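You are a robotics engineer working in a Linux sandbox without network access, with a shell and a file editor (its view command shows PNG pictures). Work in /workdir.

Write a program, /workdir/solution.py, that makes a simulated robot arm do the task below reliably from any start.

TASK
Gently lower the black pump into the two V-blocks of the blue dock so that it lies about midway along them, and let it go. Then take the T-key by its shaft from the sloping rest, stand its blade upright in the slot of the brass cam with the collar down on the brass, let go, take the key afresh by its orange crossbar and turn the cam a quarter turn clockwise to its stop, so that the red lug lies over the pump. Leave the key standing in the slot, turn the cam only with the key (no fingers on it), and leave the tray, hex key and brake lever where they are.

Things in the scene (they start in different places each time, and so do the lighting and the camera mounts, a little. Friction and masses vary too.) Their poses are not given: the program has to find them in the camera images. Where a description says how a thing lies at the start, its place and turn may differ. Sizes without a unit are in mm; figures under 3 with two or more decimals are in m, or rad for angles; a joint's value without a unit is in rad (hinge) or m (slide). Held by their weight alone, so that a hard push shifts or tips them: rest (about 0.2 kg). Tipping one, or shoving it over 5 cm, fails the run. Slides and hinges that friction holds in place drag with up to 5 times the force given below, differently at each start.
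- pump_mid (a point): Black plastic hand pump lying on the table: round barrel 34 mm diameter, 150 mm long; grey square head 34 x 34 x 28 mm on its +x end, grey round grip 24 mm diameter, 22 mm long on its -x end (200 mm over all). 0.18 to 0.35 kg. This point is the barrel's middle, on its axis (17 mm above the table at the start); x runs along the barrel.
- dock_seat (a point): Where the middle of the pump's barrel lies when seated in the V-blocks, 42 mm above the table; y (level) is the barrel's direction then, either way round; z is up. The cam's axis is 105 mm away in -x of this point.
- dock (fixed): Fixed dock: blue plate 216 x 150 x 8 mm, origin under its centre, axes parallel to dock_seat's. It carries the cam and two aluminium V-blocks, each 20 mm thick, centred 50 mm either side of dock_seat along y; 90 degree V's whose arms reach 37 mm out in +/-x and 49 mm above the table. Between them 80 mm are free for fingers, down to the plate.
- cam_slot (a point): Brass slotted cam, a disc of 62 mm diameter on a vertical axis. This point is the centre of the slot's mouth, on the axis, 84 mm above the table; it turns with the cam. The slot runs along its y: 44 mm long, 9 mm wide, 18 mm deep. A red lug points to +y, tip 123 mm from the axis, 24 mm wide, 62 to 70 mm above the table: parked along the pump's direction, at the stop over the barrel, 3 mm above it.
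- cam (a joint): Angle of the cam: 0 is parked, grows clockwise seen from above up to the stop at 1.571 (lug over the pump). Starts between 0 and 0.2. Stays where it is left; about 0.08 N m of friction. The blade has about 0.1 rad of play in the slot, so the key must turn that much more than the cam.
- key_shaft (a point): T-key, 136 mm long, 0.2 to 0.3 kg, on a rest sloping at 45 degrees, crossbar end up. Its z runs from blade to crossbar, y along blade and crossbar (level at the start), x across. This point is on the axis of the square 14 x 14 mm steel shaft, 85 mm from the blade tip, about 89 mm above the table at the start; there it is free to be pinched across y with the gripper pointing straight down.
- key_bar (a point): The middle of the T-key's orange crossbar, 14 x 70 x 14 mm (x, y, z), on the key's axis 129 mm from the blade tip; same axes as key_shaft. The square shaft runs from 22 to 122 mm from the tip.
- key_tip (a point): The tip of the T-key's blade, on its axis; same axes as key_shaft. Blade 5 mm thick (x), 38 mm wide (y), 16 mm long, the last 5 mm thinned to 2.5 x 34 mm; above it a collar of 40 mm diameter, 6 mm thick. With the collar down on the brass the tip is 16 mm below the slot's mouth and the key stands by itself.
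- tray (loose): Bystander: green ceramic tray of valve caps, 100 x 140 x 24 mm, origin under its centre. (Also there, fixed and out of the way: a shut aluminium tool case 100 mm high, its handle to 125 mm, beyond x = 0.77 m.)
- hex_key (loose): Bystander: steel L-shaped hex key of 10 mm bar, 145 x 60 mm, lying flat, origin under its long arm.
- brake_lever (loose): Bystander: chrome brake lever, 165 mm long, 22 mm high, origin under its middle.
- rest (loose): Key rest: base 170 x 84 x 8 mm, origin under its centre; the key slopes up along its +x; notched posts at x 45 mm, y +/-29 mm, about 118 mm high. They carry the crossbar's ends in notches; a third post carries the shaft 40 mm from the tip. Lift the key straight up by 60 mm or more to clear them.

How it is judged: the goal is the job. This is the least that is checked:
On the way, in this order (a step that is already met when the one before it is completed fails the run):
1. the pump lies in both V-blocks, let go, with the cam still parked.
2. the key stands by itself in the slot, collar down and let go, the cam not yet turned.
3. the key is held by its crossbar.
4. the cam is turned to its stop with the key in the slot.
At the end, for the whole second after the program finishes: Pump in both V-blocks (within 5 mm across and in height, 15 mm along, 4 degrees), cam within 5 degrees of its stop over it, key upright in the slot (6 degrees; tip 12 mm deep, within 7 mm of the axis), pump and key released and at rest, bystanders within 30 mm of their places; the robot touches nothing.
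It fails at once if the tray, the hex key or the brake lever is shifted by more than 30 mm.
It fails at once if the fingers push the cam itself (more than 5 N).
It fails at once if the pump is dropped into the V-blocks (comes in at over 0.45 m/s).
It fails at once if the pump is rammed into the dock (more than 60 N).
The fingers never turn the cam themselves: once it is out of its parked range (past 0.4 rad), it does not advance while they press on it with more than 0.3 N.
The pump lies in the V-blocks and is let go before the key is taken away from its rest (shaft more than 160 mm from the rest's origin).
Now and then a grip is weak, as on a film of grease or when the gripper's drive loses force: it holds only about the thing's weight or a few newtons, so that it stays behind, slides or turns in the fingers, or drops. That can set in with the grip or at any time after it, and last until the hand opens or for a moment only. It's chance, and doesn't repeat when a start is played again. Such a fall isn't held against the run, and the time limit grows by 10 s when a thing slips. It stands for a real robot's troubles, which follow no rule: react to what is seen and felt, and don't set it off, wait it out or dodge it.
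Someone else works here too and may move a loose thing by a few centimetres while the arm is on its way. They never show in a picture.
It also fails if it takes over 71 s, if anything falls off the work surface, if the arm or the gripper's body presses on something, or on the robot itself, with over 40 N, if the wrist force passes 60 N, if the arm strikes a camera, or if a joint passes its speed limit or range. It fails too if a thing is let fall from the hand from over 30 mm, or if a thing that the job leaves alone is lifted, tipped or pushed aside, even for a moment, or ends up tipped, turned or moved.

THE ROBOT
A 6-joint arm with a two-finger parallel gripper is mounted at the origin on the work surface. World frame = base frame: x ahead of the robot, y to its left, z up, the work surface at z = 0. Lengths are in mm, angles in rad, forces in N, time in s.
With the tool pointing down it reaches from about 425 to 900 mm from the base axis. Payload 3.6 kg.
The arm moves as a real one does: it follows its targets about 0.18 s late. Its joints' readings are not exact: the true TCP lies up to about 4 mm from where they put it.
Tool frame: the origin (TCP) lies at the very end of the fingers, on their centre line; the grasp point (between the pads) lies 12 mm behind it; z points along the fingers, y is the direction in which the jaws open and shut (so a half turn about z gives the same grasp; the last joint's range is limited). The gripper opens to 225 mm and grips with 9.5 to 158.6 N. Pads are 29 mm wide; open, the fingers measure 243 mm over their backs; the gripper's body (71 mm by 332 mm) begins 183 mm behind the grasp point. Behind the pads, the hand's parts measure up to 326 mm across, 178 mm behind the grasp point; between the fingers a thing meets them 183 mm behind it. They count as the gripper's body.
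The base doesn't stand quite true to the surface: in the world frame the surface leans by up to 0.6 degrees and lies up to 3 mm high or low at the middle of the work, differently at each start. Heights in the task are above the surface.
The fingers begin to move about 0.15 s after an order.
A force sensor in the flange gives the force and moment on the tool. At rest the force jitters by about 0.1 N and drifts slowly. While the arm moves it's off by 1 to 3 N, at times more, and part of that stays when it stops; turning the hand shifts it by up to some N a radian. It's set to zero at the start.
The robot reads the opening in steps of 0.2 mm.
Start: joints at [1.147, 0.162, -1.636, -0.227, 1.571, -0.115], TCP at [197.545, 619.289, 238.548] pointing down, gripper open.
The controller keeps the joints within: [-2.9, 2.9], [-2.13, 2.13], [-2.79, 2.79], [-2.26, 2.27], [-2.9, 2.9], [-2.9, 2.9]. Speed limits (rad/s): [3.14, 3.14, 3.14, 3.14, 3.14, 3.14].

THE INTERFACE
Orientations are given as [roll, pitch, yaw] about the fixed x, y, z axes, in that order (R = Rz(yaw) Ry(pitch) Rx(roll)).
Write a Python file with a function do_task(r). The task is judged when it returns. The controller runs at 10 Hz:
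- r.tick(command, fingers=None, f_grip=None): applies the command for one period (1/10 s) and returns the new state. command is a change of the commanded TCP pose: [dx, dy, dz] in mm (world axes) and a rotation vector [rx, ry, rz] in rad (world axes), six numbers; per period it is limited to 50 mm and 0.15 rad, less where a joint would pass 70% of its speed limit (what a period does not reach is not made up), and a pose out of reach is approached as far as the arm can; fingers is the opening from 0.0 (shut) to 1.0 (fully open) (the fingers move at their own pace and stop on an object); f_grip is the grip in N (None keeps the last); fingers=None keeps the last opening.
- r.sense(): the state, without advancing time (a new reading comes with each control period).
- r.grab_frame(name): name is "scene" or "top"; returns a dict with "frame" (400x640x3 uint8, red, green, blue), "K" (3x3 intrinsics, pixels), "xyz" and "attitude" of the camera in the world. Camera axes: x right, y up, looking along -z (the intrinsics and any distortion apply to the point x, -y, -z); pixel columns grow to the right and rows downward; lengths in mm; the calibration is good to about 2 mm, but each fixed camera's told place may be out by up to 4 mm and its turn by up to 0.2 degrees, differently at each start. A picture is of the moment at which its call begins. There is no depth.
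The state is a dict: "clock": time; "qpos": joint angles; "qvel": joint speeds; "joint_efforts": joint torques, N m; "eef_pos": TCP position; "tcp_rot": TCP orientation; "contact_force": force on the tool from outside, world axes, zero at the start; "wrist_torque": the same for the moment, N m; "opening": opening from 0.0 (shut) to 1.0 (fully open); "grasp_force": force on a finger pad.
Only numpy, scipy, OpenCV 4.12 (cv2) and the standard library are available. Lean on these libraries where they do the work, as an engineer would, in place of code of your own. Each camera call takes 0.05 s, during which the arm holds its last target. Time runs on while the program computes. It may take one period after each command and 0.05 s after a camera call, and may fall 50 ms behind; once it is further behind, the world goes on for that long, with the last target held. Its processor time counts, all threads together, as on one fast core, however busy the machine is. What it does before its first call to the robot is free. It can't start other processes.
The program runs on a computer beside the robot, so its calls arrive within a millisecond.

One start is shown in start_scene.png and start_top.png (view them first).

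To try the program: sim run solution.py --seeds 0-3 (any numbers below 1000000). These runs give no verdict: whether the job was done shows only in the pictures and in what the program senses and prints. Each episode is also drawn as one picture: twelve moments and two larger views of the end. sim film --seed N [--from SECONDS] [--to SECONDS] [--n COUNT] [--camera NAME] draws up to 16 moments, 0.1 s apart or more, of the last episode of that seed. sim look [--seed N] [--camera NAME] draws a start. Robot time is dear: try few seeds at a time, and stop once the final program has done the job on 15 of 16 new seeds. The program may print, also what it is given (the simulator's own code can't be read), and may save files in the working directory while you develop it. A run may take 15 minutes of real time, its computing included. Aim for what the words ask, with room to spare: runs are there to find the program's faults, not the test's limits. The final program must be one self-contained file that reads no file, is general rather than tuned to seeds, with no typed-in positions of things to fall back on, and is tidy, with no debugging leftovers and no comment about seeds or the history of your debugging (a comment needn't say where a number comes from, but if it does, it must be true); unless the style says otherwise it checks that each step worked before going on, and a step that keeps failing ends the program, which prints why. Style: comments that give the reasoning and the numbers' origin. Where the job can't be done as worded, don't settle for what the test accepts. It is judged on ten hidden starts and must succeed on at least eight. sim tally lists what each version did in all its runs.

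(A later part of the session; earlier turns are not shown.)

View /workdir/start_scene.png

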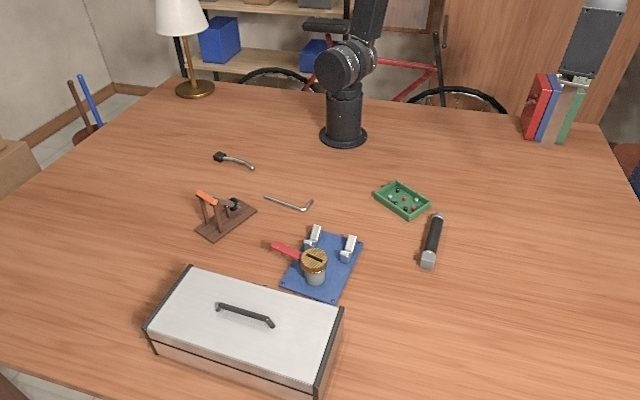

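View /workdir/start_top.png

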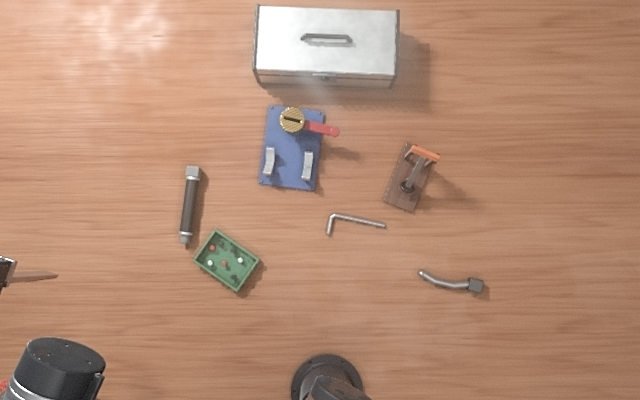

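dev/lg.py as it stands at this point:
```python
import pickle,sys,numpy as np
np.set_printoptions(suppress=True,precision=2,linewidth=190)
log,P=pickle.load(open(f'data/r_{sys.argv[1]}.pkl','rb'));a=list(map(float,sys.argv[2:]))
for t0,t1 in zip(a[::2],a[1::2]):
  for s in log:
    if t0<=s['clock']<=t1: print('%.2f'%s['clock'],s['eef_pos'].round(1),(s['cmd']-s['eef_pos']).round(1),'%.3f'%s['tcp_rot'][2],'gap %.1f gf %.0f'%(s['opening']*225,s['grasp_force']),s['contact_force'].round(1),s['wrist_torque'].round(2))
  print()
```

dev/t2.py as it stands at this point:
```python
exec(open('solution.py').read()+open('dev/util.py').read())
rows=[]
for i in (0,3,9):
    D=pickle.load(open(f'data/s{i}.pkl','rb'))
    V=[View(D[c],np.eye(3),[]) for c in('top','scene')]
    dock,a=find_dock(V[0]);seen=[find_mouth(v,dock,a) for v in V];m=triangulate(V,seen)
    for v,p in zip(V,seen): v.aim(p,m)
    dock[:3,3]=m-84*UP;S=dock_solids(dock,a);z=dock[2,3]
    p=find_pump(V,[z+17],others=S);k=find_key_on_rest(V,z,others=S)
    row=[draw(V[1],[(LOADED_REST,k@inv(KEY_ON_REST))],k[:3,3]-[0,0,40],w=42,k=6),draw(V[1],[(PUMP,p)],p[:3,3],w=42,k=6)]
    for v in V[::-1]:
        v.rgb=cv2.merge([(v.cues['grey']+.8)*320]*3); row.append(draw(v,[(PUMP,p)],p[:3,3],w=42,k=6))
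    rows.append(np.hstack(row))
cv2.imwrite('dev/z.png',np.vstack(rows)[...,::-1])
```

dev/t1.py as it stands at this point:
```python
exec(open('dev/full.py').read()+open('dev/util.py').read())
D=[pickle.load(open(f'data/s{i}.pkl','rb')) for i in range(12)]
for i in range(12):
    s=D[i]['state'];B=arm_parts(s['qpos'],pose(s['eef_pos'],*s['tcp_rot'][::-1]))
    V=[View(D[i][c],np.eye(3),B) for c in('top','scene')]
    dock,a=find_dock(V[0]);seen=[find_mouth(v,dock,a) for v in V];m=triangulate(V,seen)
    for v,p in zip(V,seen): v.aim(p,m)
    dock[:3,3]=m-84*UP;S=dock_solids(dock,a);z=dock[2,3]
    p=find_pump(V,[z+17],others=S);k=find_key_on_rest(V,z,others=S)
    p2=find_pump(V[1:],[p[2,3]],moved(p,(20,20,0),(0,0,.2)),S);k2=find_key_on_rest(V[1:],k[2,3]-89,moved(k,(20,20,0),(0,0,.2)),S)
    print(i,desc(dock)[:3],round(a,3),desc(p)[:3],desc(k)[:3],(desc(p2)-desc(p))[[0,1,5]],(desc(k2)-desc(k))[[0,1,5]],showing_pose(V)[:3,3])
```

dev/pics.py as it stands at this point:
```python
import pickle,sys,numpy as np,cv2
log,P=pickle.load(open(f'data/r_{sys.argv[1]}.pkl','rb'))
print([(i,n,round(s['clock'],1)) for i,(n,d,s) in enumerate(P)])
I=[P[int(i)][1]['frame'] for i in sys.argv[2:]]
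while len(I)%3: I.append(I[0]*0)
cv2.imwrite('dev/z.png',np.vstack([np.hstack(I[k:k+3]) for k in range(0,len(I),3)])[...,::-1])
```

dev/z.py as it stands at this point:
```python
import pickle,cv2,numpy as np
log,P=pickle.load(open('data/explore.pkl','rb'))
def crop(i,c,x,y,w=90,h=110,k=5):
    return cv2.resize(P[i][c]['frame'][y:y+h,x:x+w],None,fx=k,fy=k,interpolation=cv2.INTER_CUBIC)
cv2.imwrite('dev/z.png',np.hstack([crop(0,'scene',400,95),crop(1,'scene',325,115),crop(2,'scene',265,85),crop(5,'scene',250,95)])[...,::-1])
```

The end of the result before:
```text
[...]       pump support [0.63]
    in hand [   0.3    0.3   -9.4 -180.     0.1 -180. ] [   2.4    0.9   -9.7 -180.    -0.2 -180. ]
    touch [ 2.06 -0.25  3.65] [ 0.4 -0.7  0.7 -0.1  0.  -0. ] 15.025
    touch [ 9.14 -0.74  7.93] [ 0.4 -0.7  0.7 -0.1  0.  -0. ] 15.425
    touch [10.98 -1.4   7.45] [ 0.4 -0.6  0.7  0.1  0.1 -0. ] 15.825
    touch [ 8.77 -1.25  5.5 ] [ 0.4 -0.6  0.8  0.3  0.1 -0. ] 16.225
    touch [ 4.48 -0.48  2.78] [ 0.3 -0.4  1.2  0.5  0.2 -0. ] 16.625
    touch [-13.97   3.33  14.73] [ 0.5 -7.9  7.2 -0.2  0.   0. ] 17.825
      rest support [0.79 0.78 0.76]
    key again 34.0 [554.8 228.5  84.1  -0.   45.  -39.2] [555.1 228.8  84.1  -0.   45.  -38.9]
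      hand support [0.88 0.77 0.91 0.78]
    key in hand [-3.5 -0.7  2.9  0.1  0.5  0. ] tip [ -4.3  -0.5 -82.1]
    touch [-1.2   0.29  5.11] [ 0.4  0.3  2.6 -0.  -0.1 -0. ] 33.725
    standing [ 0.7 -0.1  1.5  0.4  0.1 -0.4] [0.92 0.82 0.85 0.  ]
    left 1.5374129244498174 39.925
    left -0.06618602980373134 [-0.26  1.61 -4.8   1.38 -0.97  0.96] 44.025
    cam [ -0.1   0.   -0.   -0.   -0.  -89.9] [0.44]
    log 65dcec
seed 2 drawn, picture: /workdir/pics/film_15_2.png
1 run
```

```bash
cd /workdir; python3 dev/lg.py 65dcec 14.5 18.3 22.2 25.2 32.9 35.3 38.6 45
```

View /workdir/pics/film_15_2.png

```bash
cd /workdir; cat > dev/near.py <<'E'
import sys
exec(open('solution.py').read()+open('dev/util.py').read())
log,P=pickle.load(open(f'data/r_{sys.argv[1]}.pkl','rb'))
print([(i,n,round(s['clock'],1)) for i,(n,d,s) in enumerate(P)])
I=[]
for i in sys.argv[2:]:
    n,d,s=P[int(i)];T=pose(s['eef_pos'],*s['tcp_rot'][::-1]);v=View(d,np.eye(3),arm_parts(s['qpos'],T));g=s['opening']*225
    items=[]
    if int(i)<4:
        parts=pad_parts(g)+finger_parts(g);items=[(parts,fit([v],parts,T,ACROSS_VIEW,axes=v.R,reaches=(6,4,2,2))[0])]
    I.append(draw(v,items,T[:3,3],w=41,k=6))
while len(I)%4: I.append(I[0]*0)
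cv2.imwrite('dev/z.png',np.vstack([np.hstack(I[k:k+4]) for k in range(0,len(I),4)])[...,::-1])
E
python3 dev/near.py 65dcec 2 3 7 10 11 12 15 16
```

View /workdir/dev/z.png

```text
14.53 [524.6  40.4  28.2] [-0.1 -0.3 -1.1] -1.816 gap 33.8 gf 15 [-3.7  1.9 -2.5] [ 0.04 -0.04 -0.01]
14.62 [524.7  40.4  28. ] [-0.3 -0.3 -1.2] -1.816 gap 33.8 gf 15 [-3.2  1.6 -1.6] [ 0.01 -0.17 -0.02]
14.72 [524.8  40.4  27.7] [-0.4 -0.3 -1.3] -1.816 gap 33.8 gf 15 [-2.6  1.3 -1. ] [ 0.01 -0.31 -0.04]
14.82 [525.   40.4  27.5] [-0.5 -0.3 -1.4] -1.816 gap 33.8 gf 15 [-2.4  1.2 -0.3] [-0.04 -0.48 -0.06]
14.93 [525.2  40.4  27.3] [-0.7 -0.2 -1.6] -1.816 gap 33.8 gf 15 [-1.8  1.1  0.8] [-0.11 -0.73 -0.06]
15.03 [525.3  40.4  27.2] [-0.8 -0.2  0.5] -1.816 gap 33.8 gf 15 [-1.3  1.1  1.4] [-0.17 -0.84 -0.04]
15.12 [525.3  40.4  27.2] [-0.2 -0.4  0.5] -1.816 gap 33.8 gf 15 [-1.1  1.   1.5] [-0.17 -0.9  -0.06]
15.22 [525.3  40.3  27.2] [ 0.4 -0.5  0.5] -1.816 gap 33.8 gf 15 [-1.   0.9  1.4] [-0.16 -0.87 -0.04]
15.32 [525.2  40.3  27.1] [ 0.5 -0.5  0.1] -1.816 gap 33.8 gf 15 [5.1 0.7 5.4] [-0.34 -3.05 -0.03]
15.43 [525.2  40.3  27.1] [ 0.5 -0.5  2. ] -1.816 gap 33.8 gf 15 [5.7 0.6 5.7] [-0.35 -3.29 -0.04]
15.53 [525.2  40.3  27.1] [ 1.2 -0.7  2. ] -1.816 gap 33.8 gf 15 [10.4  0.1  7.4] [-0.5  -4.97 -0.04]
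15.62 [525.2  40.3  27.1] [ 1.8 -0.8  2. ] -1.816 gap 33.8 gf 15 [9.3 0.1 6.5] [-0.53 -4.61 -0.05]
15.72 [525.2  40.4  27.1] [ 1.8 -0.9  1.7] -1.816 gap 33.8 gf 15 [ 7.6 -0.1  5.2] [-0.48 -4.02 -0.06]
15.82 [525.2  40.4  27.1] [ 1.8 -0.9  3.6] -1.816 gap 33.8 gf 15 [7.6 0.2 4.8] [-0.5  -3.97 -0.07]
15.93 [525.1  40.4  27.2] [ 2.5 -1.   3.6] -1.816 gap 33.8 gf 15 [ 8.2 -0.3  5.5] [-0.57 -4.22 -0.08]
16.02 [525.1  40.4  27.2] [ 3.1 -1.2  3.5] -1.816 gap 33.8 gf 15 [ 6.9 -0.2  4.6] [-0.58 -3.82 -0.11]
16.12 [525.1  40.3  27.2] [ 3.1 -1.2  3.2] -1.816 gap 33.8 gf 15 [5.4 0.1 3.3] [-0.56 -3.2  -0.11]
16.23 [525.1  40.3  27.2] [ 3.1 -1.1  5.1] -1.816 gap 33.8 gf 15 [ 4.7 -0.   3.3] [-0.53 -3.11 -0.11]
16.32 [524.9  40.3  27.4] [ 4.  -1.3  4.9] -1.816 gap 33.8 gf 15 [4.2 0.9 2.9] [-0.27 -2.71 -0.11]
16.43 [524.8  40.3  27.5] [ 4.8 -1.4  4.8] -1.816 gap 33.8 gf 15 [3.  0.9 1.9] [-0.26 -2.33 -0.13]
16.52 [524.8  40.3  27.5] [ 4.7 -1.4  4.4] -1.816 gap 33.8 gf 15 [1.1 0.9 0.5] [-0.23 -1.71 -0.15]
16.62 [524.8  40.3  27.6] [ 4.7 -1.4  6.2] -1.816 gap 33.8 gf 15 [-0.6  1.4 -2. ] [-0.09 -1.08 -0.15]
16.73 [525.2  40.3  28.9] [ 5.  -1.6  5. ] -1.816 gap 33.8 gf 15 [-4.4  1.4 -3.3] [ 0.04 -0.01 -0.01]
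16.82 [527.2  40.1  31.1] [ 3.6 -1.6  2.7] -1.816 gap 33.8 gf 15 [-4.2  1.5 -2.3] [ 0.04 -0.09  0.  ]
16.93 [528.9  40.   32.6] [ 1.9 -1.5  0.8] -1.816 gap 33.8 gf 15 [-4.   1.5 -2.2] [ 0.04 -0.09 -0.  ]
17.02 [529.8  40.   33.3] [ 0.9 -1.4 -0.2] -1.816 gap 33.8 gf 15 [-3.6  1.6 -2.9] [ 0.04 -0.08  0.  ]
17.12 [530.1  39.9  33.4] [ 0.7 -1.3 -0.7] -1.814 gap 33.8 gf 15 [-3.7  1.6 -3.4] [ 0.01 -0.08  0.01]
17.23 [530.2  39.5  33.5] [ 0.6 -0.9 -1.1] -1.815 gap 33.8 gf 15 [-3.8  1.9 -3. ] [ 0.03 -0.05 -0.01]
17.32 [530.2  39.1  33.5] [ 0.6 -0.6 -1.4] -1.815 gap 33.8 gf 15 [-3.7  1.8 -3. ] [ 0.02 -0.06  0.  ]
17.43 [530.2  39.   33.5] [ 0.6 -0.4 -1.7] -1.815 gap 33.8 gf 15 [-4.1  1.6 -3.1] [ 0.02 -0.05 -0.  ]
17.52 [530.9  38.8  33.9] [-0.2 -0.2 -2.5] -1.815 gap 33.8 gf 15 [-4.1  1.7 -3.1] [ 0.03 -0.03  0.  ]
17.62 [532.1  38.7  34.5] [-1.3 -0.1 -3.5] -1.815 gap 33.8 gf 15 [-3.6  1.5 -2. ] [ 0.05 -0.06 -0.01]
17.73 [532.4  38.6  34. ] [-1.6 -0.1 -3.3] -1.815 gap 33.8 gf 15 [-12.1   2.3   8.7] [0.24 2.67 0.  ]
17.82 [532.3  38.7  33.6] [-1.5 -0.1 -1. ] -1.815 gap 33.8 gf 15 [-17.4   4.7  12.5] [0.98 4.55 0.09]
17.93 [532.3  38.7  33.6] [-1.5 -0.1 -1. ] -1.815 gap 33.8 gf 15 [-17.6   4.4  12.9] [0.98 4.56 0.1 ]
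18.02 [532.3  38.6  33.6] [-1.5 -0.1 -1. ] -1.815 gap 36.7 gf 0 [-3.3  3.  -0.5] [0.3  0.02 0.02]
18.12 [532.3  38.6  33.6] [-1.5 -0.1 -1. ] -1.815 gap 48.5 gf 0 [-3.8  1.7 -0.7] [ 0.04 -0.11 -0.01]
18.23 [532.3  38.6  33.6] [-1.6 -0.1 -1. ] -1.815 gap 55.0 gf 0 [-4.1  1.5  0.1] [ 0.07 -0.   -0.02]

22.23 [545.4 237.1  92.8] [ -0.2  -0.4 -14.3] -0.680 gap 35.9 gf 0 [-2.9 -0.9  0.1] [-0.4  -0.58 -0.04]
22.32 [545.3 237.1  84.7] [ -0.1  -0.4 -10.5] -0.679 gap 35.9 gf 0 [-3.1 -1.   0.5] [-0.4  -0.57 -0.04]
22.43 [545.3 237.1  78.9] [-0.1 -0.4 -6.1] -0.679 gap 35.9 gf 0 [-3.5 -1.2 -0.4] [-0.41 -0.59 -0.04]
22.52 [545.3 237.2  75.5] [-0.  -0.4 -2.7] -0.679 gap 35.9 gf 0 [-3.2 -0.8 -0.2] [-0.4  -0.58 -0.03]
22.62 [545.3 237.2  74.2] [-0.1 -0.4 -1.4] -0.679 gap 35.9 gf 0 [-3.2 -1.1  0.3] [-0.4  -0.57 -0.02]
22.73 [545.4 237.2  73.7] [-0.2 -0.5 -0.9] -0.678 gap 35.9 gf 0 [-3.4 -0.6  0.7] [-0.39 -0.58 -0.04]
22.93 [545.4 237.2  73.5] [-0.2 -0.5 -0.7] -0.679 gap 35.9 gf 0 [-3.3 -0.8  0.4] [-0.39 -0.57 -0.03]
23.02 [545.4 237.2  73.4] [-0.2 -0.5 -0.6] -0.678 gap 33.0 gf 0 [-3.4 -0.3  1.1] [-0.39 -0.53 -0.03]
23.12 [545.3 237.2  73.4] [-0.1 -0.5 -0.6] -0.678 gap 21.4 gf 0 [-3.6 -0.4  1.5] [-0.38 -0.53 -0.06]
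23.23 [545.4 237.2  73.4] [-0.2 -0.5 -0.6] -0.678 gap 13.7 gf 60 [-3.3 -0.6  1.4] [-0.17 -0.48 -0.05]
23.32 [545.4 237.2  73.4] [-0.2 -0.5 -0.6] -0.678 gap 13.7 gf 60 [-3.6 -0.4  0.9] [-0.21 -0.44 -0.04]
23.43 [545.4 237.2  73.4] [-0.2 -0.5 -0.6] -0.679 gap 13.7 gf 60 [-3.8 -0.4  1. ] [-0.22 -0.44 -0.04]
23.52 [545.4 237.2  73.4] [-0.2 -0.5  0.1] -0.678 gap 13.7 gf 60 [-3.8 -0.6  1.2] [-0.21 -0.43 -0.04]
23.62 [545.4 237.2  73.4] [-0.2 -0.5  2.2] -0.678 gap 13.7 gf 60 [-3.7 -0.4  1. ] [-0.21 -0.45 -0.04]
23.73 [545.4 237.2  73.4] [-0.2 -0.5  5.2] -0.678 gap 13.7 gf 60 [-3.7 -0.4  1.2] [-0.21 -0.52 -0.04]
23.82 [544.2 237.   73.4] [ 1.  -0.2  8.6] -0.679 gap 13.7 gf 60 [ 0.1 -0.4  7.4] [ 0.08 -1.48 -0.19]
23.93 [541.7 236.5  74.1] [ 3.5  0.3 10.9] -0.680 gap 13.7 gf 60 [-3.3 -1.1 -3. ] [-0.55 -0.81 -0.04]
24.02 [541.6 236.5  77.6] [3.7 0.3 9.4] -0.680 gap 13.7 gf 60 [-3.9 -0.7 -2.9] [-0.51 -0.68 -0.03]
24.12 [543.3 236.8  82.4] [ 1.9 -0.1  5.4] -0.679 gap 13.7 gf 60 [-2.4 -0.4 -1.4] [-0.48 -0.73 -0.05]
24.23 [544.3 237.   85.7] [ 1.  -0.2  5.4] -0.679 gap 13.7 gf 60 [-2.8 -0.8 -1.9] [-0.48 -0.72 -0.03]
24.32 [544.4 237.   89. ] [ 0.8 -0.3 11.6] -0.679 gap 13.7 gf 60 [-3.5 -0.7 -4.3] [-0.49 -0.65 -0.03]
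24.43 [544.7 237.1  95.7] [ 0.5 -0.3 19.6] -0.679 gap 13.7 gf 60 [-3.5 -0.7 -3.8] [-0.53 -0.72 -0.04]
24.52 [545.1 237.1 107. ] [ 0.1 -0.4 26.2] -0.679 gap 13.7 gf 60 [-3.4 -1.4 -3.6] [-0.48 -0.73 -0.04]
24.62 [545.4 237.2 122. ] [-0.2 -0.5 30.4] -0.679 gap 13.7 gf 60 [-2.8 -0.8 -3.4] [-0.5  -0.7  -0.04]
24.73 [545.7 237.3 139.4] [-0.5 -0.5 30.9] -0.679 gap 13.7 gf 60 [-3.3 -1.1 -3.2] [-0.5  -0.69 -0.04]
24.82 [545.9 237.3 157.2] [-0.7 -0.6 27.7] -0.678 gap 13.7 gf 60 [-3.3  0.  -2. ] [-0.47 -0.69 -0.05]
24.93 [546.  237.3 173.4] [-0.8 -0.6 21. ] -0.678 gap 13.7 gf 60 [-3.2  0.  -1.6] [-0.46 -0.68 -0.04]
25.02 [546.  237.3 186.1] [-0.8 -0.6 11.7] -0.678 gap 13.7 gf 60 [-3.2 -0.  -1.3] [-0.46 -0.65 -0.04]
25.12 [545.8 237.3 193.6] [-0.2 -1.5  4.2] -0.678 gap 13.7 gf 60 [-2.9 -0.2 -0.9] [-0.47 -0.65 -0.05]

32.92 [628.5  14.9 132.6] [-0.1 -0.1 -1.9] -0.370 gap 13.7 gf 60 [-3.1 -0.9 -1.9] [ 1.01  2.41 -0.01]
33.02 [628.5  14.8 131.8] [-0.1 -0.1 -1.5] -0.370 gap 13.7 gf 60 [-3.5 -0.8 -2.1] [ 1.01  2.41 -0.02]
33.12 [628.5  14.8 131.2] [-0.1 -0.1 -1.3] -0.370 gap 13.7 gf 60 [-3.6 -1.  -2.2] [ 1.01  2.42 -0.01]
33.23 [628.5  14.8 130.8] [-0.1 -0.1 -1.2] -0.370 gap 13.7 gf 60 [-3.5 -0.9 -2.4] [ 1.01  2.4  -0.01]
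33.33 [628.5  14.8 130.4] [-0.1 -0.1 -1.2] -0.370 gap 13.7 gf 60 [-3.3 -0.8 -2.2] [ 1.01  2.41 -0.  ]
33.42 [628.5  14.8 130.1] [-0.1 -0.1 -1.2] -0.370 gap 13.7 gf 60 [-3.2 -0.8 -2.3] [ 1.01  2.41 -0.01]
33.52 [628.6  14.8 129.9] [-0.2 -0.1 -1.3] -0.370 gap 13.7 gf 60 [-3.8 -0.9 -0.6] [ 0.89  2.22 -0.04]
33.62 [628.8  14.9 129.8] [-0.4 -0.1 -1.6] -0.370 gap 13.7 gf 60 [-4.1 -1.1  1.6] [ 0.71  1.96 -0.1 ]
33.73 [628.9  14.8 129.8] [-0.5 -0.1  0.3] -0.370 gap 13.7 gf 60 [-4.5 -1.   3. ] [ 0.65  1.85 -0.09]
33.83 [628.9  14.8 129.8] [-0.5 -0.1  0.3] -0.370 gap 13.7 gf 60 [-4.2 -0.6  3.1] [ 0.64  1.86 -0.1 ]
33.92 [628.8  14.8 129.6] [-0.4 -0.1  0.5] -0.370 gap 16.6 gf 0 [-3.2 -1.5  1. ] [ 0.73  1.84 -0.06]
34.02 [628.2  14.9 128.6] [ 0.2 -0.1  1.6] -0.369 gap 28.4 gf 0 [-2.9 -1.9 -0.2] [ 0.76  1.98 -0.05]
34.12 [628.2  15.1 129. ] [ 0.2 -0.3  1.1] -0.369 gap 38.2 gf 0 [-3.  -0.8  0.4] [ 0.82  1.95 -0.01]
34.23 [628.3  15.1 129.8] [-3.5  1.1  0.6] -0.370 gap 39.8 gf 0 [-2.4 -0.9 -0.2] [ 0.81  1.9  -0.  ]
34.33 [626.1  16.2 129.7] [-8.6  2.8  1.5] -0.367 gap 40.0 gf 0 [-2.  -1.2  0.8] [ 0.75  1.82 -0.03]
34.42 [620.7  18.9 128.2] [-6.8  1.5  3.3] -0.363 gap 40.0 gf 0 [-3.4 -0.9 -0.7] [ 0.86  2.07 -0.01]
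34.52 [616.6  20.7 129.9] [-5.5  0.8  6.1] -0.366 gap 40.0 gf 0 [-3.2 -0.6 -0.7] [ 0.83  2.01 -0.01]
34.62 [613.9  21.9 136. ] [-10.9   2.8  12.4] -0.369 gap 40.0 gf 0 [-2.8 -0.6 -0.3] [ 0.8   1.88 -0.  ]
34.73 [608.6  24.  145.1] [-17.1   5.1  21.3] -0.370 gap 40.0 gf 0 [-1.8 -1.4 -2.2] [ 0.83  2.01 -0.02]
34.83 [600.1  27.6 158.8] [-21.4   6.5  27.6] -0.370 gap 40.0 gf 0 [-2.1 -1.1 -1.5] [ 0.82  1.98 -0.04]
34.92 [589.6  32.1 176.3] [-22.4   6.6  28. ] -0.370 gap 40.0 gf 0 [-3.2 -0.8 -0.5] [ 0.82  1.97 -0.02]
35.02 [578.4  36.6 194.1] [-19.2   5.2  22.6] -0.370 gap 40.0 gf 0 [-3.8 -0.4  0.3] [0.82 1.92 0.  ]
35.12 [567.3  40.2 207.3] [-10.9   2.7  13.9] -0.369 gap 40.0 gf 0 [-4.2 -0.2  0.4] [ 0.82  1.95 -0.01]
35.23 [559.2  42.2 214.5] [-2.9  0.7  6.7] -0.368 gap 40.0 gf 0 [-3.6 -0.5  1.3] [ 0.83  2.   -0.02]

38.62 [626.7  14.2 189.3] [-0.1 -0.3 -4. ] 1.192 gap 40.0 gf 0 [ 0.4 -0.4 -0.8] [ 0.01 -0.02 -0.  ]
38.73 [626.7  14.2 187. ] [-0.1 -0.3 -1.8] 1.192 gap 40.0 gf 0 [-0.2 -0.1  0.2] [ 0.03 -0.01 -0.  ]
38.83 [626.8  14.2 186.4] [-0.2 -0.3 -1.1] 1.192 gap 40.0 gf 0 [-0.1 -0.   0.5] [ 0.01 -0.   -0.  ]
38.92 [626.9  14.2 186.1] [-0.2 -0.3 -0.8] 1.192 gap 40.0 gf 0 [-0.  -0.   0.6] [ 0.01  0.01 -0.  ]
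39.02 [626.8  14.2 186. ] [-0.2 -0.3 -0.7] 1.192 gap 40.0 gf 0 [ 0.2 -0.1  0.8] [0.02 0.01 0.01]
39.12 [626.8  14.2 185.9] [-0.2 -0.3 -0.7] 1.192 gap 37.1 gf 0 [0.  0.4 0.3] [ 0.04 -0.04  0.  ]
39.23 [626.8  14.2 185.9] [-0.2 -0.3 -0.6] 1.192 gap 25.3 gf 0 [-0.2  0.3  0.4] [ 0.03 -0.03 -0.01]
39.33 [626.8  14.2 185.8] [-0.1 -0.3 -0.6] 1.192 gap 13.9 gf 16 [-0.8 -0.2  0.9] [-0.04  0.13 -0.01]
39.42 [626.8  14.2 185.9] [-0.2 -0.3 -0.6] 1.192 gap 13.9 gf 15 [ 0.  -0.3  1.2] [-0.04 -0.   -0.  ]
39.52 [626.8  14.2 185.9] [-0.1 -0.3 -0.6] 1.192 gap 13.9 gf 15 [-0.2 -0.4  1.3] [-0.04  0.01  0.01]
39.62 [626.7  14.2 185.8] [-0.1 -0.3  0.2] 1.192 gap 13.9 gf 15 [ 0.  -0.4  1. ] [-0.05 -0.    0.01]
39.73 [626.8  14.2 185.8] [-0.2 -0.3  0.9] 1.192 gap 13.9 gf 15 [ 0.2 -0.1  0.8] [-0.02 -0.01 -0.  ]
39.83 [626.8  14.2 185.9] [-0.2 -0.3  0.9] 1.192 gap 13.9 gf 40 [ 0.  -0.1  0.9] [-0.05 -0.04 -0.  ]
39.92 [626.8  14.2 185.8] [-0.2 -0.3  0.9] 1.192 gap 13.9 gf 40 [ 0.2 -0.3  1.2] [-0.05 -0.03 -0.01]
40.02 [626.8  14.2 185.9] [-0.2 -0.3  0.9] 1.192 gap 13.9 gf 40 [ 0.  -0.3  1.3] [-0.05 -0.04  0.01]
40.12 [626.7  14.2 185.8] [-0.1 -0.3  1. ] 1.190 gap 13.9 gf 40 [ 0.9 -0.8  7. ] [-0.21 -0.42  0.03]
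40.23 [626.6  14.1 185.8] [ 0.  -0.3  1. ] 1.169 gap 13.9 gf 40 [ 0.4 -1.2  9.9] [-0.21  0.04  0.03]
40.33 [626.5  14.1 185.7] [ 0.1 -0.2  1. ] 1.135 gap 13.9 gf 40 [-0.4 -0.6 10.2] [-0.13  0.3   0.02]
40.42 [626.6  14.  185.8] [ 0.  -0.1  1. ] 1.086 gap 13.9 gf 40 [ 0.8 -1.8 11.6] [-0.5  -0.18  0.09]
40.52 [626.6  13.9 185.8] [ 0.1 -0.1  1. ] 1.026 gap 13.9 gf 40 [-0.  -1.  11.5] [-0.18 -0.29  0.2 ]
40.62 [626.6  13.9 185.8] [ 0.1 -0.1  1. ] 0.960 gap 13.9 gf 40 [ 0.2 -0.7 11.8] [-0.1  -0.09  0.17]
40.73 [626.5  13.9 185.8] [ 0.1 -0.1  1. ] 0.891 gap 13.9 gf 40 [-0.4 -0.8 11.5] [0.03 0.11 0.17]
40.83 [626.5  14.  185.8] [ 0.1 -0.1  1. ] 0.822 gap 13.9 gf 40 [-0.7 -0.6 11.7] [0.14 0.33 0.18]
40.92 [626.5  13.9 185.8] [ 0.1 -0.1  1. ] 0.752 gap 13.9 gf 40 [-0.9 -0.1 11.4] [0.27 0.54 0.18]
41.02 [626.5  14.  185.8] [ 0.1 -0.1  1. ] 0.682 gap 13.9 gf 40 [-2.   0.1 11.3] [0.41 0.72 0.19]
41.12 [626.5  14.  185.8] [ 0.1 -0.1  1. ] 0.612 gap 13.9 gf 40 [-2.3  0.2 11.7] [0.56 0.89 0.15]
41.23 [626.5  14.  185.8] [ 0.  -0.1  1. ] 0.542 gap 13.9 gf 40 [-3.1  0.6 12.4] [0.72 1.01 0.17]
41.33 [626.5  14.  185.8] [-0.  -0.1  1. ] 0.472 gap 13.9 gf 40 [-3.4  1.  11.8] [0.94 1.17 0.18]
41.42 [626.5  14.2 185.8] [-0.1 -0.2  1. ] 0.402 gap 13.9 gf 40 [-4.1 -0.6 11.8] [0.61 1.42 0.15]
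41.52 [626.5  14.2 185.8] [-0.2 -0.3  1. ] 0.332 gap 13.9 gf 40 [-4.2 -1.3 12.9] [0.51 1.63 0.17]
41.62 [626.5  14.3 185.8] [-0.3 -0.4  1. ] 0.262 gap 13.9 gf 40 [-4.7 -0.7 13.3] [0.59 1.77 0.17]
41.73 [626.5  14.4 185.8] [-0.4 -0.5  1. ] 0.192 gap 13.9 gf 40 [-6.   0.1 13.7] [0.75 1.87 0.16]
41.83 [626.5  14.4 185.7] [-0.6 -0.5  1. ] 0.123 gap 13.9 gf 40 [-6.3  0.2 12.8] [0.93 1.96 0.15]
41.92 [626.5  14.4 185.7] [-0.8 -0.6  1. ] 0.053 gap 13.9 gf 40 [-6.2  1.3 13.4] [1.09 2.03 0.16]
42.02 [626.5  14.5 185.7] [-1.  -0.6  1. ] -0.013 gap 13.9 gf 40 [-5.9  0.8 12.7] [1.15 1.77 0.15]
42.12 [626.5  14.5 185.8] [-1.2 -0.6  1. ] -0.070 gap 13.9 gf 40 [-6.2  1.2 12.9] [1.26 1.81 0.14]
42.23 [626.5  14.6 185.7] [-1.3 -0.6  1. ] -0.115 gap 13.9 gf 40 [-6.1  1.  12.9] [1.31 1.84 0.16]
42.33 [626.5  14.6 185.8] [-1.5 -0.6  1. ] -0.150 gap 13.9 gf 40 [-6.3  1.1 13.5] [1.34 1.87 0.14]
42.42 [626.5  14.6 185.8] [-1.7 -0.6  1. ] -0.177 gap 13.9 gf 40 [-6.1  1.6 13. ] [1.37 1.87 0.15]
42.52 [626.5  14.6 185.8] [-1.9 -0.6  1. ] -0.197 gap 13.9 gf 40 [-5.7  1.2 12.6] [1.3  1.66 0.15]
42.62 [626.5  14.7 185.8] [-2.1 -0.6  1. ] -0.213 gap 13.9 gf 40 [-6.   0.9 12.4] [1.29 1.69 0.16]
42.73 [626.5  14.7 185.7] [-2.2 -0.5  1. ] -0.226 gap 13.9 gf 40 [-6.1  1.1 12.5] [1.29 1.68 0.14]
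42.83 [626.5  14.7 185.8] [-2.4 -0.5  1. ] -0.239 gap 13.9 gf 40 [-5.4  2.2  5.7] [1.48 1.34 0.14]
42.92 [626.4  14.7 185.9] [-2.5 -0.5  0.9] -0.251 gap 13.9 gf 40 [-3.9  1.6  2.4] [1.47 0.63 0.15]
43.02 [625.7  14.8 186. ] [-1.9 -0.5  0.8] -0.266 gap 13.9 gf 40 [-0.9  1.7 -2.4] [ 1.46 -0.73  0.14]
43.12 [625.1  14.9 186.4] [-1.3 -0.6  0.4] -0.280 gap 13.9 gf 40 [-0.9  2.1 -2.9] [ 1.51 -0.79  0.15]
43.23 [624.5  14.9 186.7] [-0.7 -0.6  0.1] -0.293 gap 13.9 gf 40 [-0.5  2.2 -3.3] [ 1.58 -0.94  0.16]
43.33 [624.2  15.  187. ] [-0.4 -0.6 -0.2] -0.305 gap 13.9 gf 40 [-0.7  2.3 -3.5] [ 1.63 -0.88  0.15]
43.42 [624.1  15.  187.1] [-0.3 -0.6 -0.4] -0.318 gap 13.9 gf 40 [-0.   3.  -3.8] [ 1.69 -0.86  0.17]
43.52 [624.   15.  187.2] [-0.2 -0.5 -0.5] -0.330 gap 13.9 gf 40 [-0.4  2.8 -3.4] [ 1.72 -0.88  0.16]
43.62 [624.   15.  187.3] [-0.2 -0.5 -0.5] -0.342 gap 13.9 gf 40 [-0.6  2.7 -3.5] [ 1.77 -0.89  0.16]
43.73 [623.9  15.  187.3] [-0.2 -0.4 -0.5] -0.355 gap 13.9 gf 40 [-0.7  2.9 -3.5] [ 1.8  -0.91  0.16]
43.83 [623.9  15.  187.3] [-0.2 -0.4 -0.5] -0.366 gap 13.9 gf 40 [-0.4  3.  -4. ] [ 1.75 -0.91  0.35]
43.92 [623.9  15.  187.3] [-0.2 -0.3 -0.5] -0.378 gap 13.9 gf 40 [-0.5  2.7 -4.5] [ 1.66 -0.96  0.67]
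44.02 [623.9  14.9 187.3] [-0.2 -0.2 -0.5] -0.389 gap 13.9 gf 40 [-0.3  1.6 -4.2] [ 1.4  -0.96  0.96]
44.12 [623.9  14.9 187.3] [-0.1 -0.1 -0.5] -0.398 gap 13.9 gf 41 [-0.5  1.4 -4.3] [ 1.24 -0.97  1.08]
44.23 [623.9  14.9 187.3] [-0.2 -0.1 -0.5] -0.395 gap 13.9 gf 40 [-0.7  1.6 -4.4] [ 1.31 -0.99  0.99]
44.33 [623.9  14.9 187.3] [-0.1 -0.2 -0.5] -0.370 gap 13.9 gf 40 [-0.6  3.6 -4.6] [ 2.02 -1.02  0.36]
44.42 [623.8  14.4 187.3] [-0.1  0.4 -0.5] -0.355 gap 16.8 gf 0 [-3.2  0.3  0. ] [ 0.2   0.02 -0.02]
44.52 [623.8  14.2 187.3] [-0.1  0.5 -0.5] -0.348 gap 28.4 gf 0 [-2.6 -1.8  0.4] [ 0.02 -0.02 -0.02]
44.62 [623.8  14.2 187.3] [-0.1  0.5 -0.5] -0.344 gap 38.2 gf 0 [-3.  -0.7  0.4] [ 0.08 -0.03 -0.03]
44.73 [623.6  14.2 187.5] [0.1 0.5 3.8] -0.343 gap 39.8 gf 0 [-2.6 -0.8  0.3] [ 0.06 -0.05 -0.04]
44.83 [620.7  14.5 187.3] [ 3.   0.2 16.3] -0.342 gap 40.0 gf 0 [-3.2 -0.6 -2.3] [ 0.11  0.05 -0.03]
44.92 [619.6  14.6 193.6] [ 4.1  0.1 26.7] -0.342 gap 40.0 gf 0 [-3.5 -1.5 -2.5] [ 0.07  0.03 -0.04]
```

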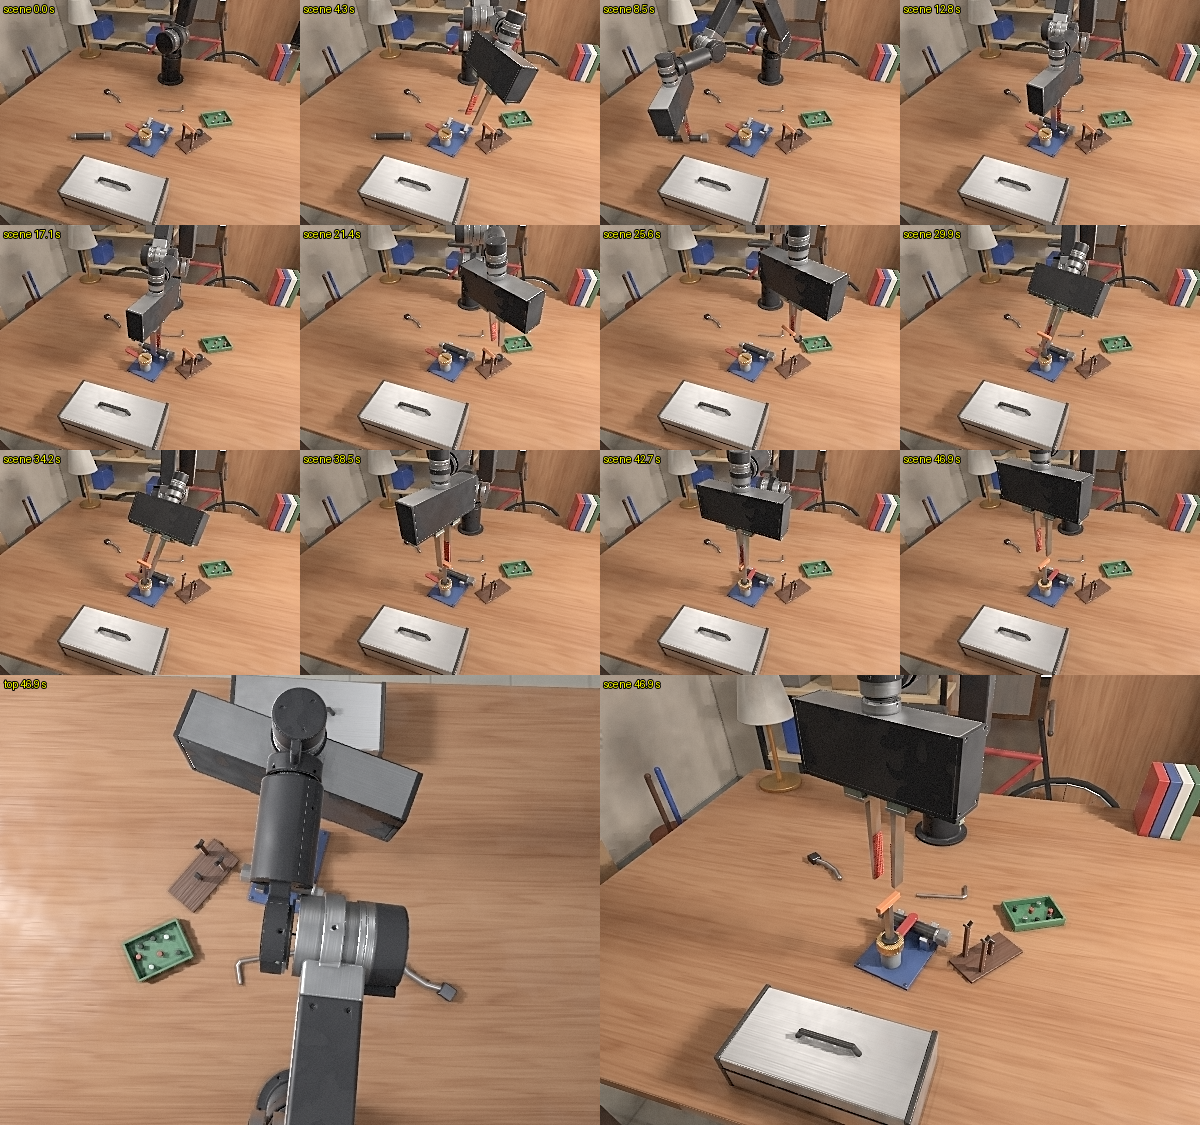

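```text
[(0, 'top', 0.0), (1, 'scene', 0.0), (2, 'top', 2.9), (3, 'scene', 2.9), (4, 'scene', 5.8), (5, 'scene', 6.4), (6, 'scene', 11.7), (7, 'scene', 21.1), (8, 'top', 21.1), (9, 'top', 22.7), (10, 'scene', 22.7), (11, 'top', 28.3), (12, 'scene', 28.3), (13, 'top', 29.2), (14, 'scene', 29.2), (15, 'top', 35.5), (16, 'scene', 35.5), (17, 'top', 45.5), (18, 'scene', 45.5)]
```

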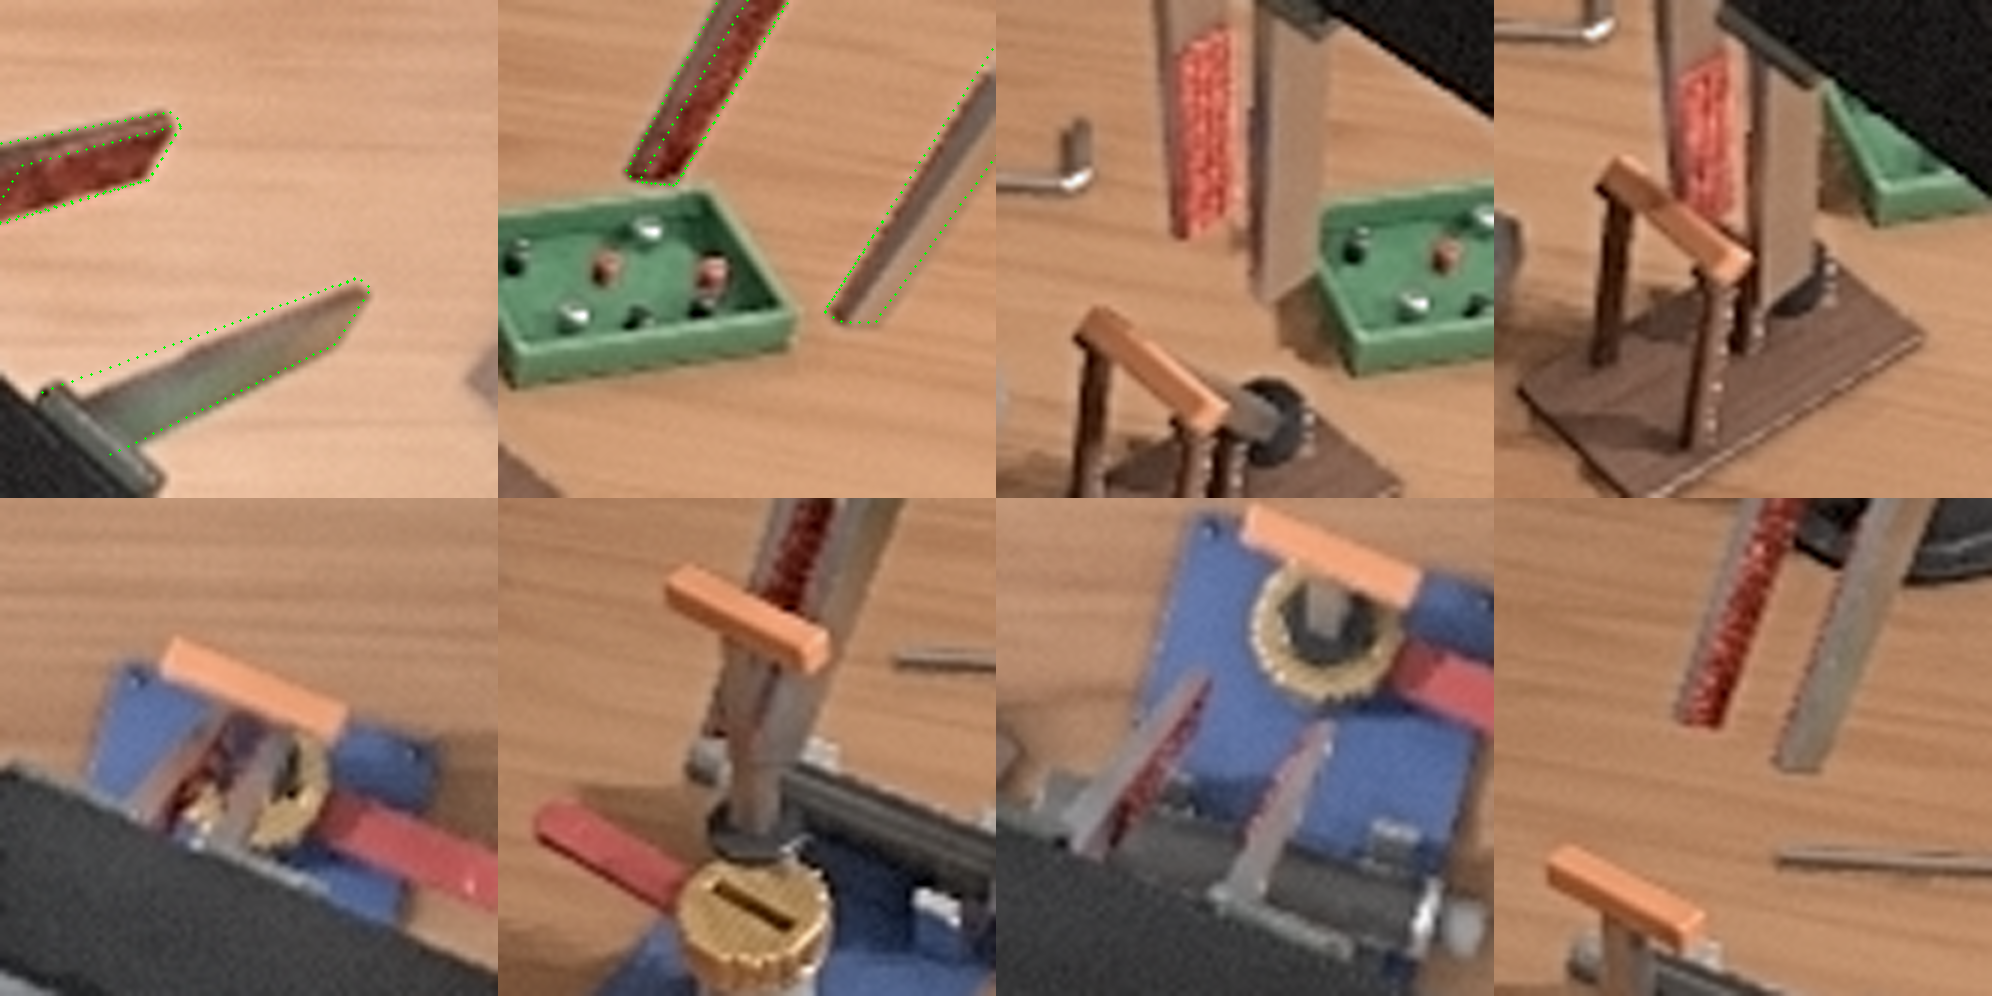

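```bash
cd /workdir; cat > dev/t2.py <<'E'
exec(open('solution.py').read()+open('dev/util.py').read())
log,P=pickle.load(open('data/explore.pkl','rb'));_,Q=pickle.load(open('data/r_65dcec.pkl','rb'))
S=[('scene',P[i]['scene'],P[i]['state']) for i in (0,4,5)]+[Q[i] for i in(3,16,2,15)]
def parts(gap,L,t0,t1,w1):
    sec=((0,29,t0),(-185,w1,t1))
    return [box(28,(s*gap/2,s*(gap/2+2)),(-L,0),'red') for s in(-1,1)]+[Part([(x*w/2,s*(gap/2+y),z) for z,w,t in sec for x in(-1,1) for y in(2,t)]) for s in(-1,1)]
for prm in [(L,6.5,14,34) for L in(90,96,100,104,108,112)]+[(104,a,b,c) for a,b,c in((7.5,14,34),(5.5,14,34),(6.5,12,34),(6.5,16,34),(6.5,14,30),(6.5,14,38))]:
    o=[];su=[]
    for n,d,s in S:
        T=pose(s['eef_pos'],*s['tcp_rot'][::-1]);v=View(d,np.eye(3),arm_parts(s['qpos'],T))
        G,sup=fit([v],parts(s['opening']*225,*prm),T,ACROSS_VIEW,axes=v.R,reaches=(6,4,2,2));o+=list(v.project(G[:3,3])-v.project(T[:3,3]));su.append([sup[:2].max(),sup[2:].mean()])
    print(prm,np.mean(su,0).round(3),np.round(o,1))
I=[]
for n,d,s in [S[k] for k in(0,1,3,5)]:
    T=pose(s['eef_pos'],*s['tcp_rot'][::-1]);v=View(d,np.eye(3),arm_parts(s['qpos'],T));p=parts(s['opening']*225,104,6.5,14,34)
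    G,sup=fit([v],p,T,ACROSS_VIEW,axes=v.R,reaches=(6,4,2,2));I.append(draw(v,[(p,G)],apply(G,[0,0,-55]),w=41,k=6))
cv2.imwrite('dev/z.png',np.hstack(I)[...,::-1])
E
python3 dev/t2.py
```

View /workdir/dev/z.png

```text
(90, 6.5, 14, 34) [0.66 0.8 ] [-0.1  0.9  0.7 -0.2 -0.8  0.8  0.5 -0.   0.3 -0.5  1.1 -3.6  0.7 -3.1]
(96, 6.5, 14, 34) [0.65 0.79] [-0.2  1.3  0.7 -0.2 -0.9  0.   0.5 -0.1  0.5 -1.   0.1 -3.3  0.4 -2.6]
(100, 6.5, 14, 34) [0.71 0.79] [ 0.   0.6  0.7 -0.2 -0.8  0.4  0.5 -0.1  0.5 -0.9  0.3 -3.3  0.6 -2.9]
(104, 6.5, 14, 34) [0.76 0.78] [ 0.   0.5  0.6 -0.1 -0.8  0.8  0.4  0.   0.1 -0.   0.2 -3.3  0.6 -2.9]
(108, 6.5, 14, 34) [0.72 0.79] [-0.1  1.   0.6 -0.1 -0.8  0.9  0.5 -0.1  0.1  0.1  1.1 -3.6  0.8 -3.3]
(112, 6.5, 14, 34) [0.67 0.8 ] [-0.3  1.9  0.7 -0.2 -0.8  0.9  0.5 -0.   0.2 -0.3  1.5 -3.8  0.6 -2.9]
(104, 7.5, 14, 34) [0.74 0.81] [ 0.   0.5  0.6 -0.2 -0.8  0.6  0.5 -0.1  0.2 -0.2  0.2 -3.3  0.6 -3. ]
(104, 5.5, 14, 34) [0.72 0.72] [-0.1  1.   0.7 -0.  -0.8  1.1  0.4  0.   0.1 -0.   1.3 -3.6  0.4 -1.5]
(104, 6.5, 12, 34) [0.72 0.74] [-0.   0.3  0.6  0.  -0.8  0.8  0.5  0.1  0.1 -0.1  0.4 -3.4  0.4 -1.6]
(104, 6.5, 16, 34) [0.76 0.76] [ 0.1  0.6  0.6 -0.2 -0.9  0.7  0.5 -0.3  0.1 -0.2  0.2 -3.4  0.5 -2.7]
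(104, 6.5, 14, 30) [0.72 0.8 ] [-0.1  1.   0.6 -0.1 -0.7  0.6  0.4  0.   0.2 -0.1  0.5 -3.4  0.4 -2.7]
(104, 6.5, 14, 38) [0.77 0.75] [-0.1  0.8  0.6 -0.2 -1.1  0.8  0.5 -0.1  0.1 -0.2  0.4 -3.4  0.5 -2.6]
```

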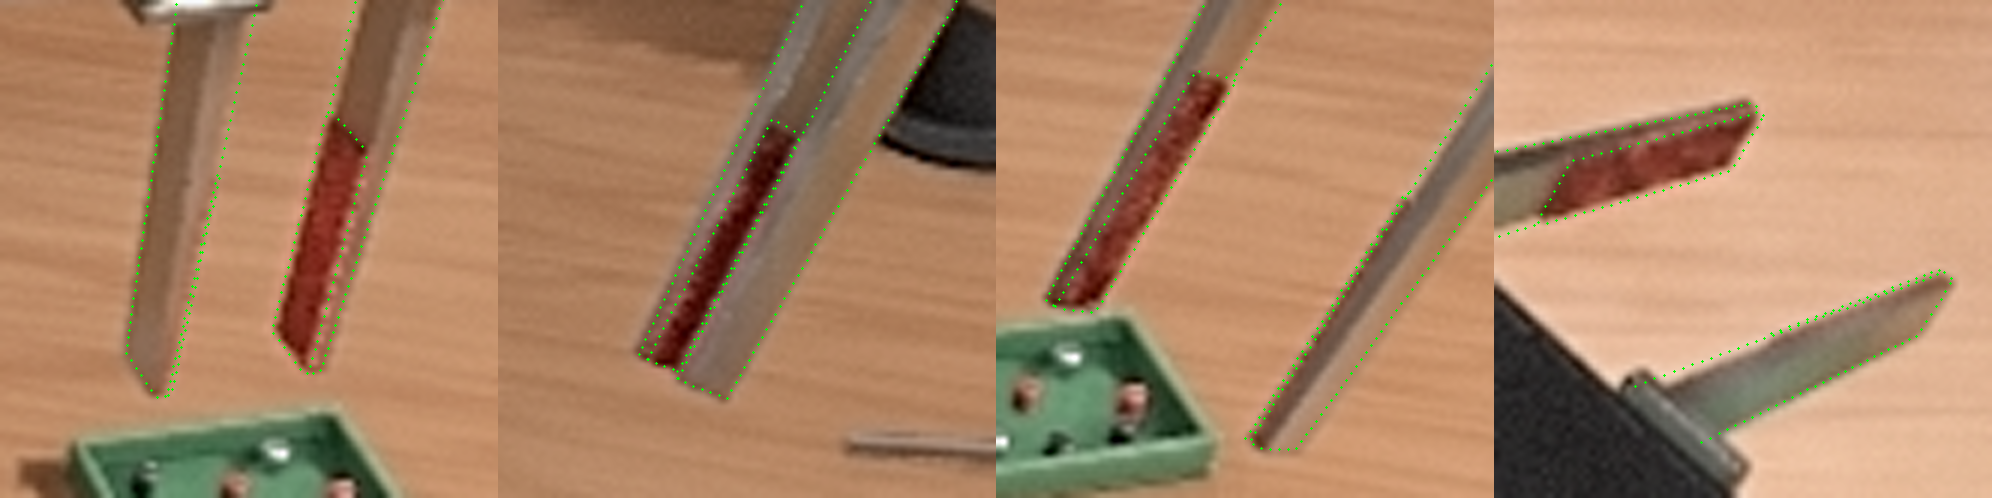

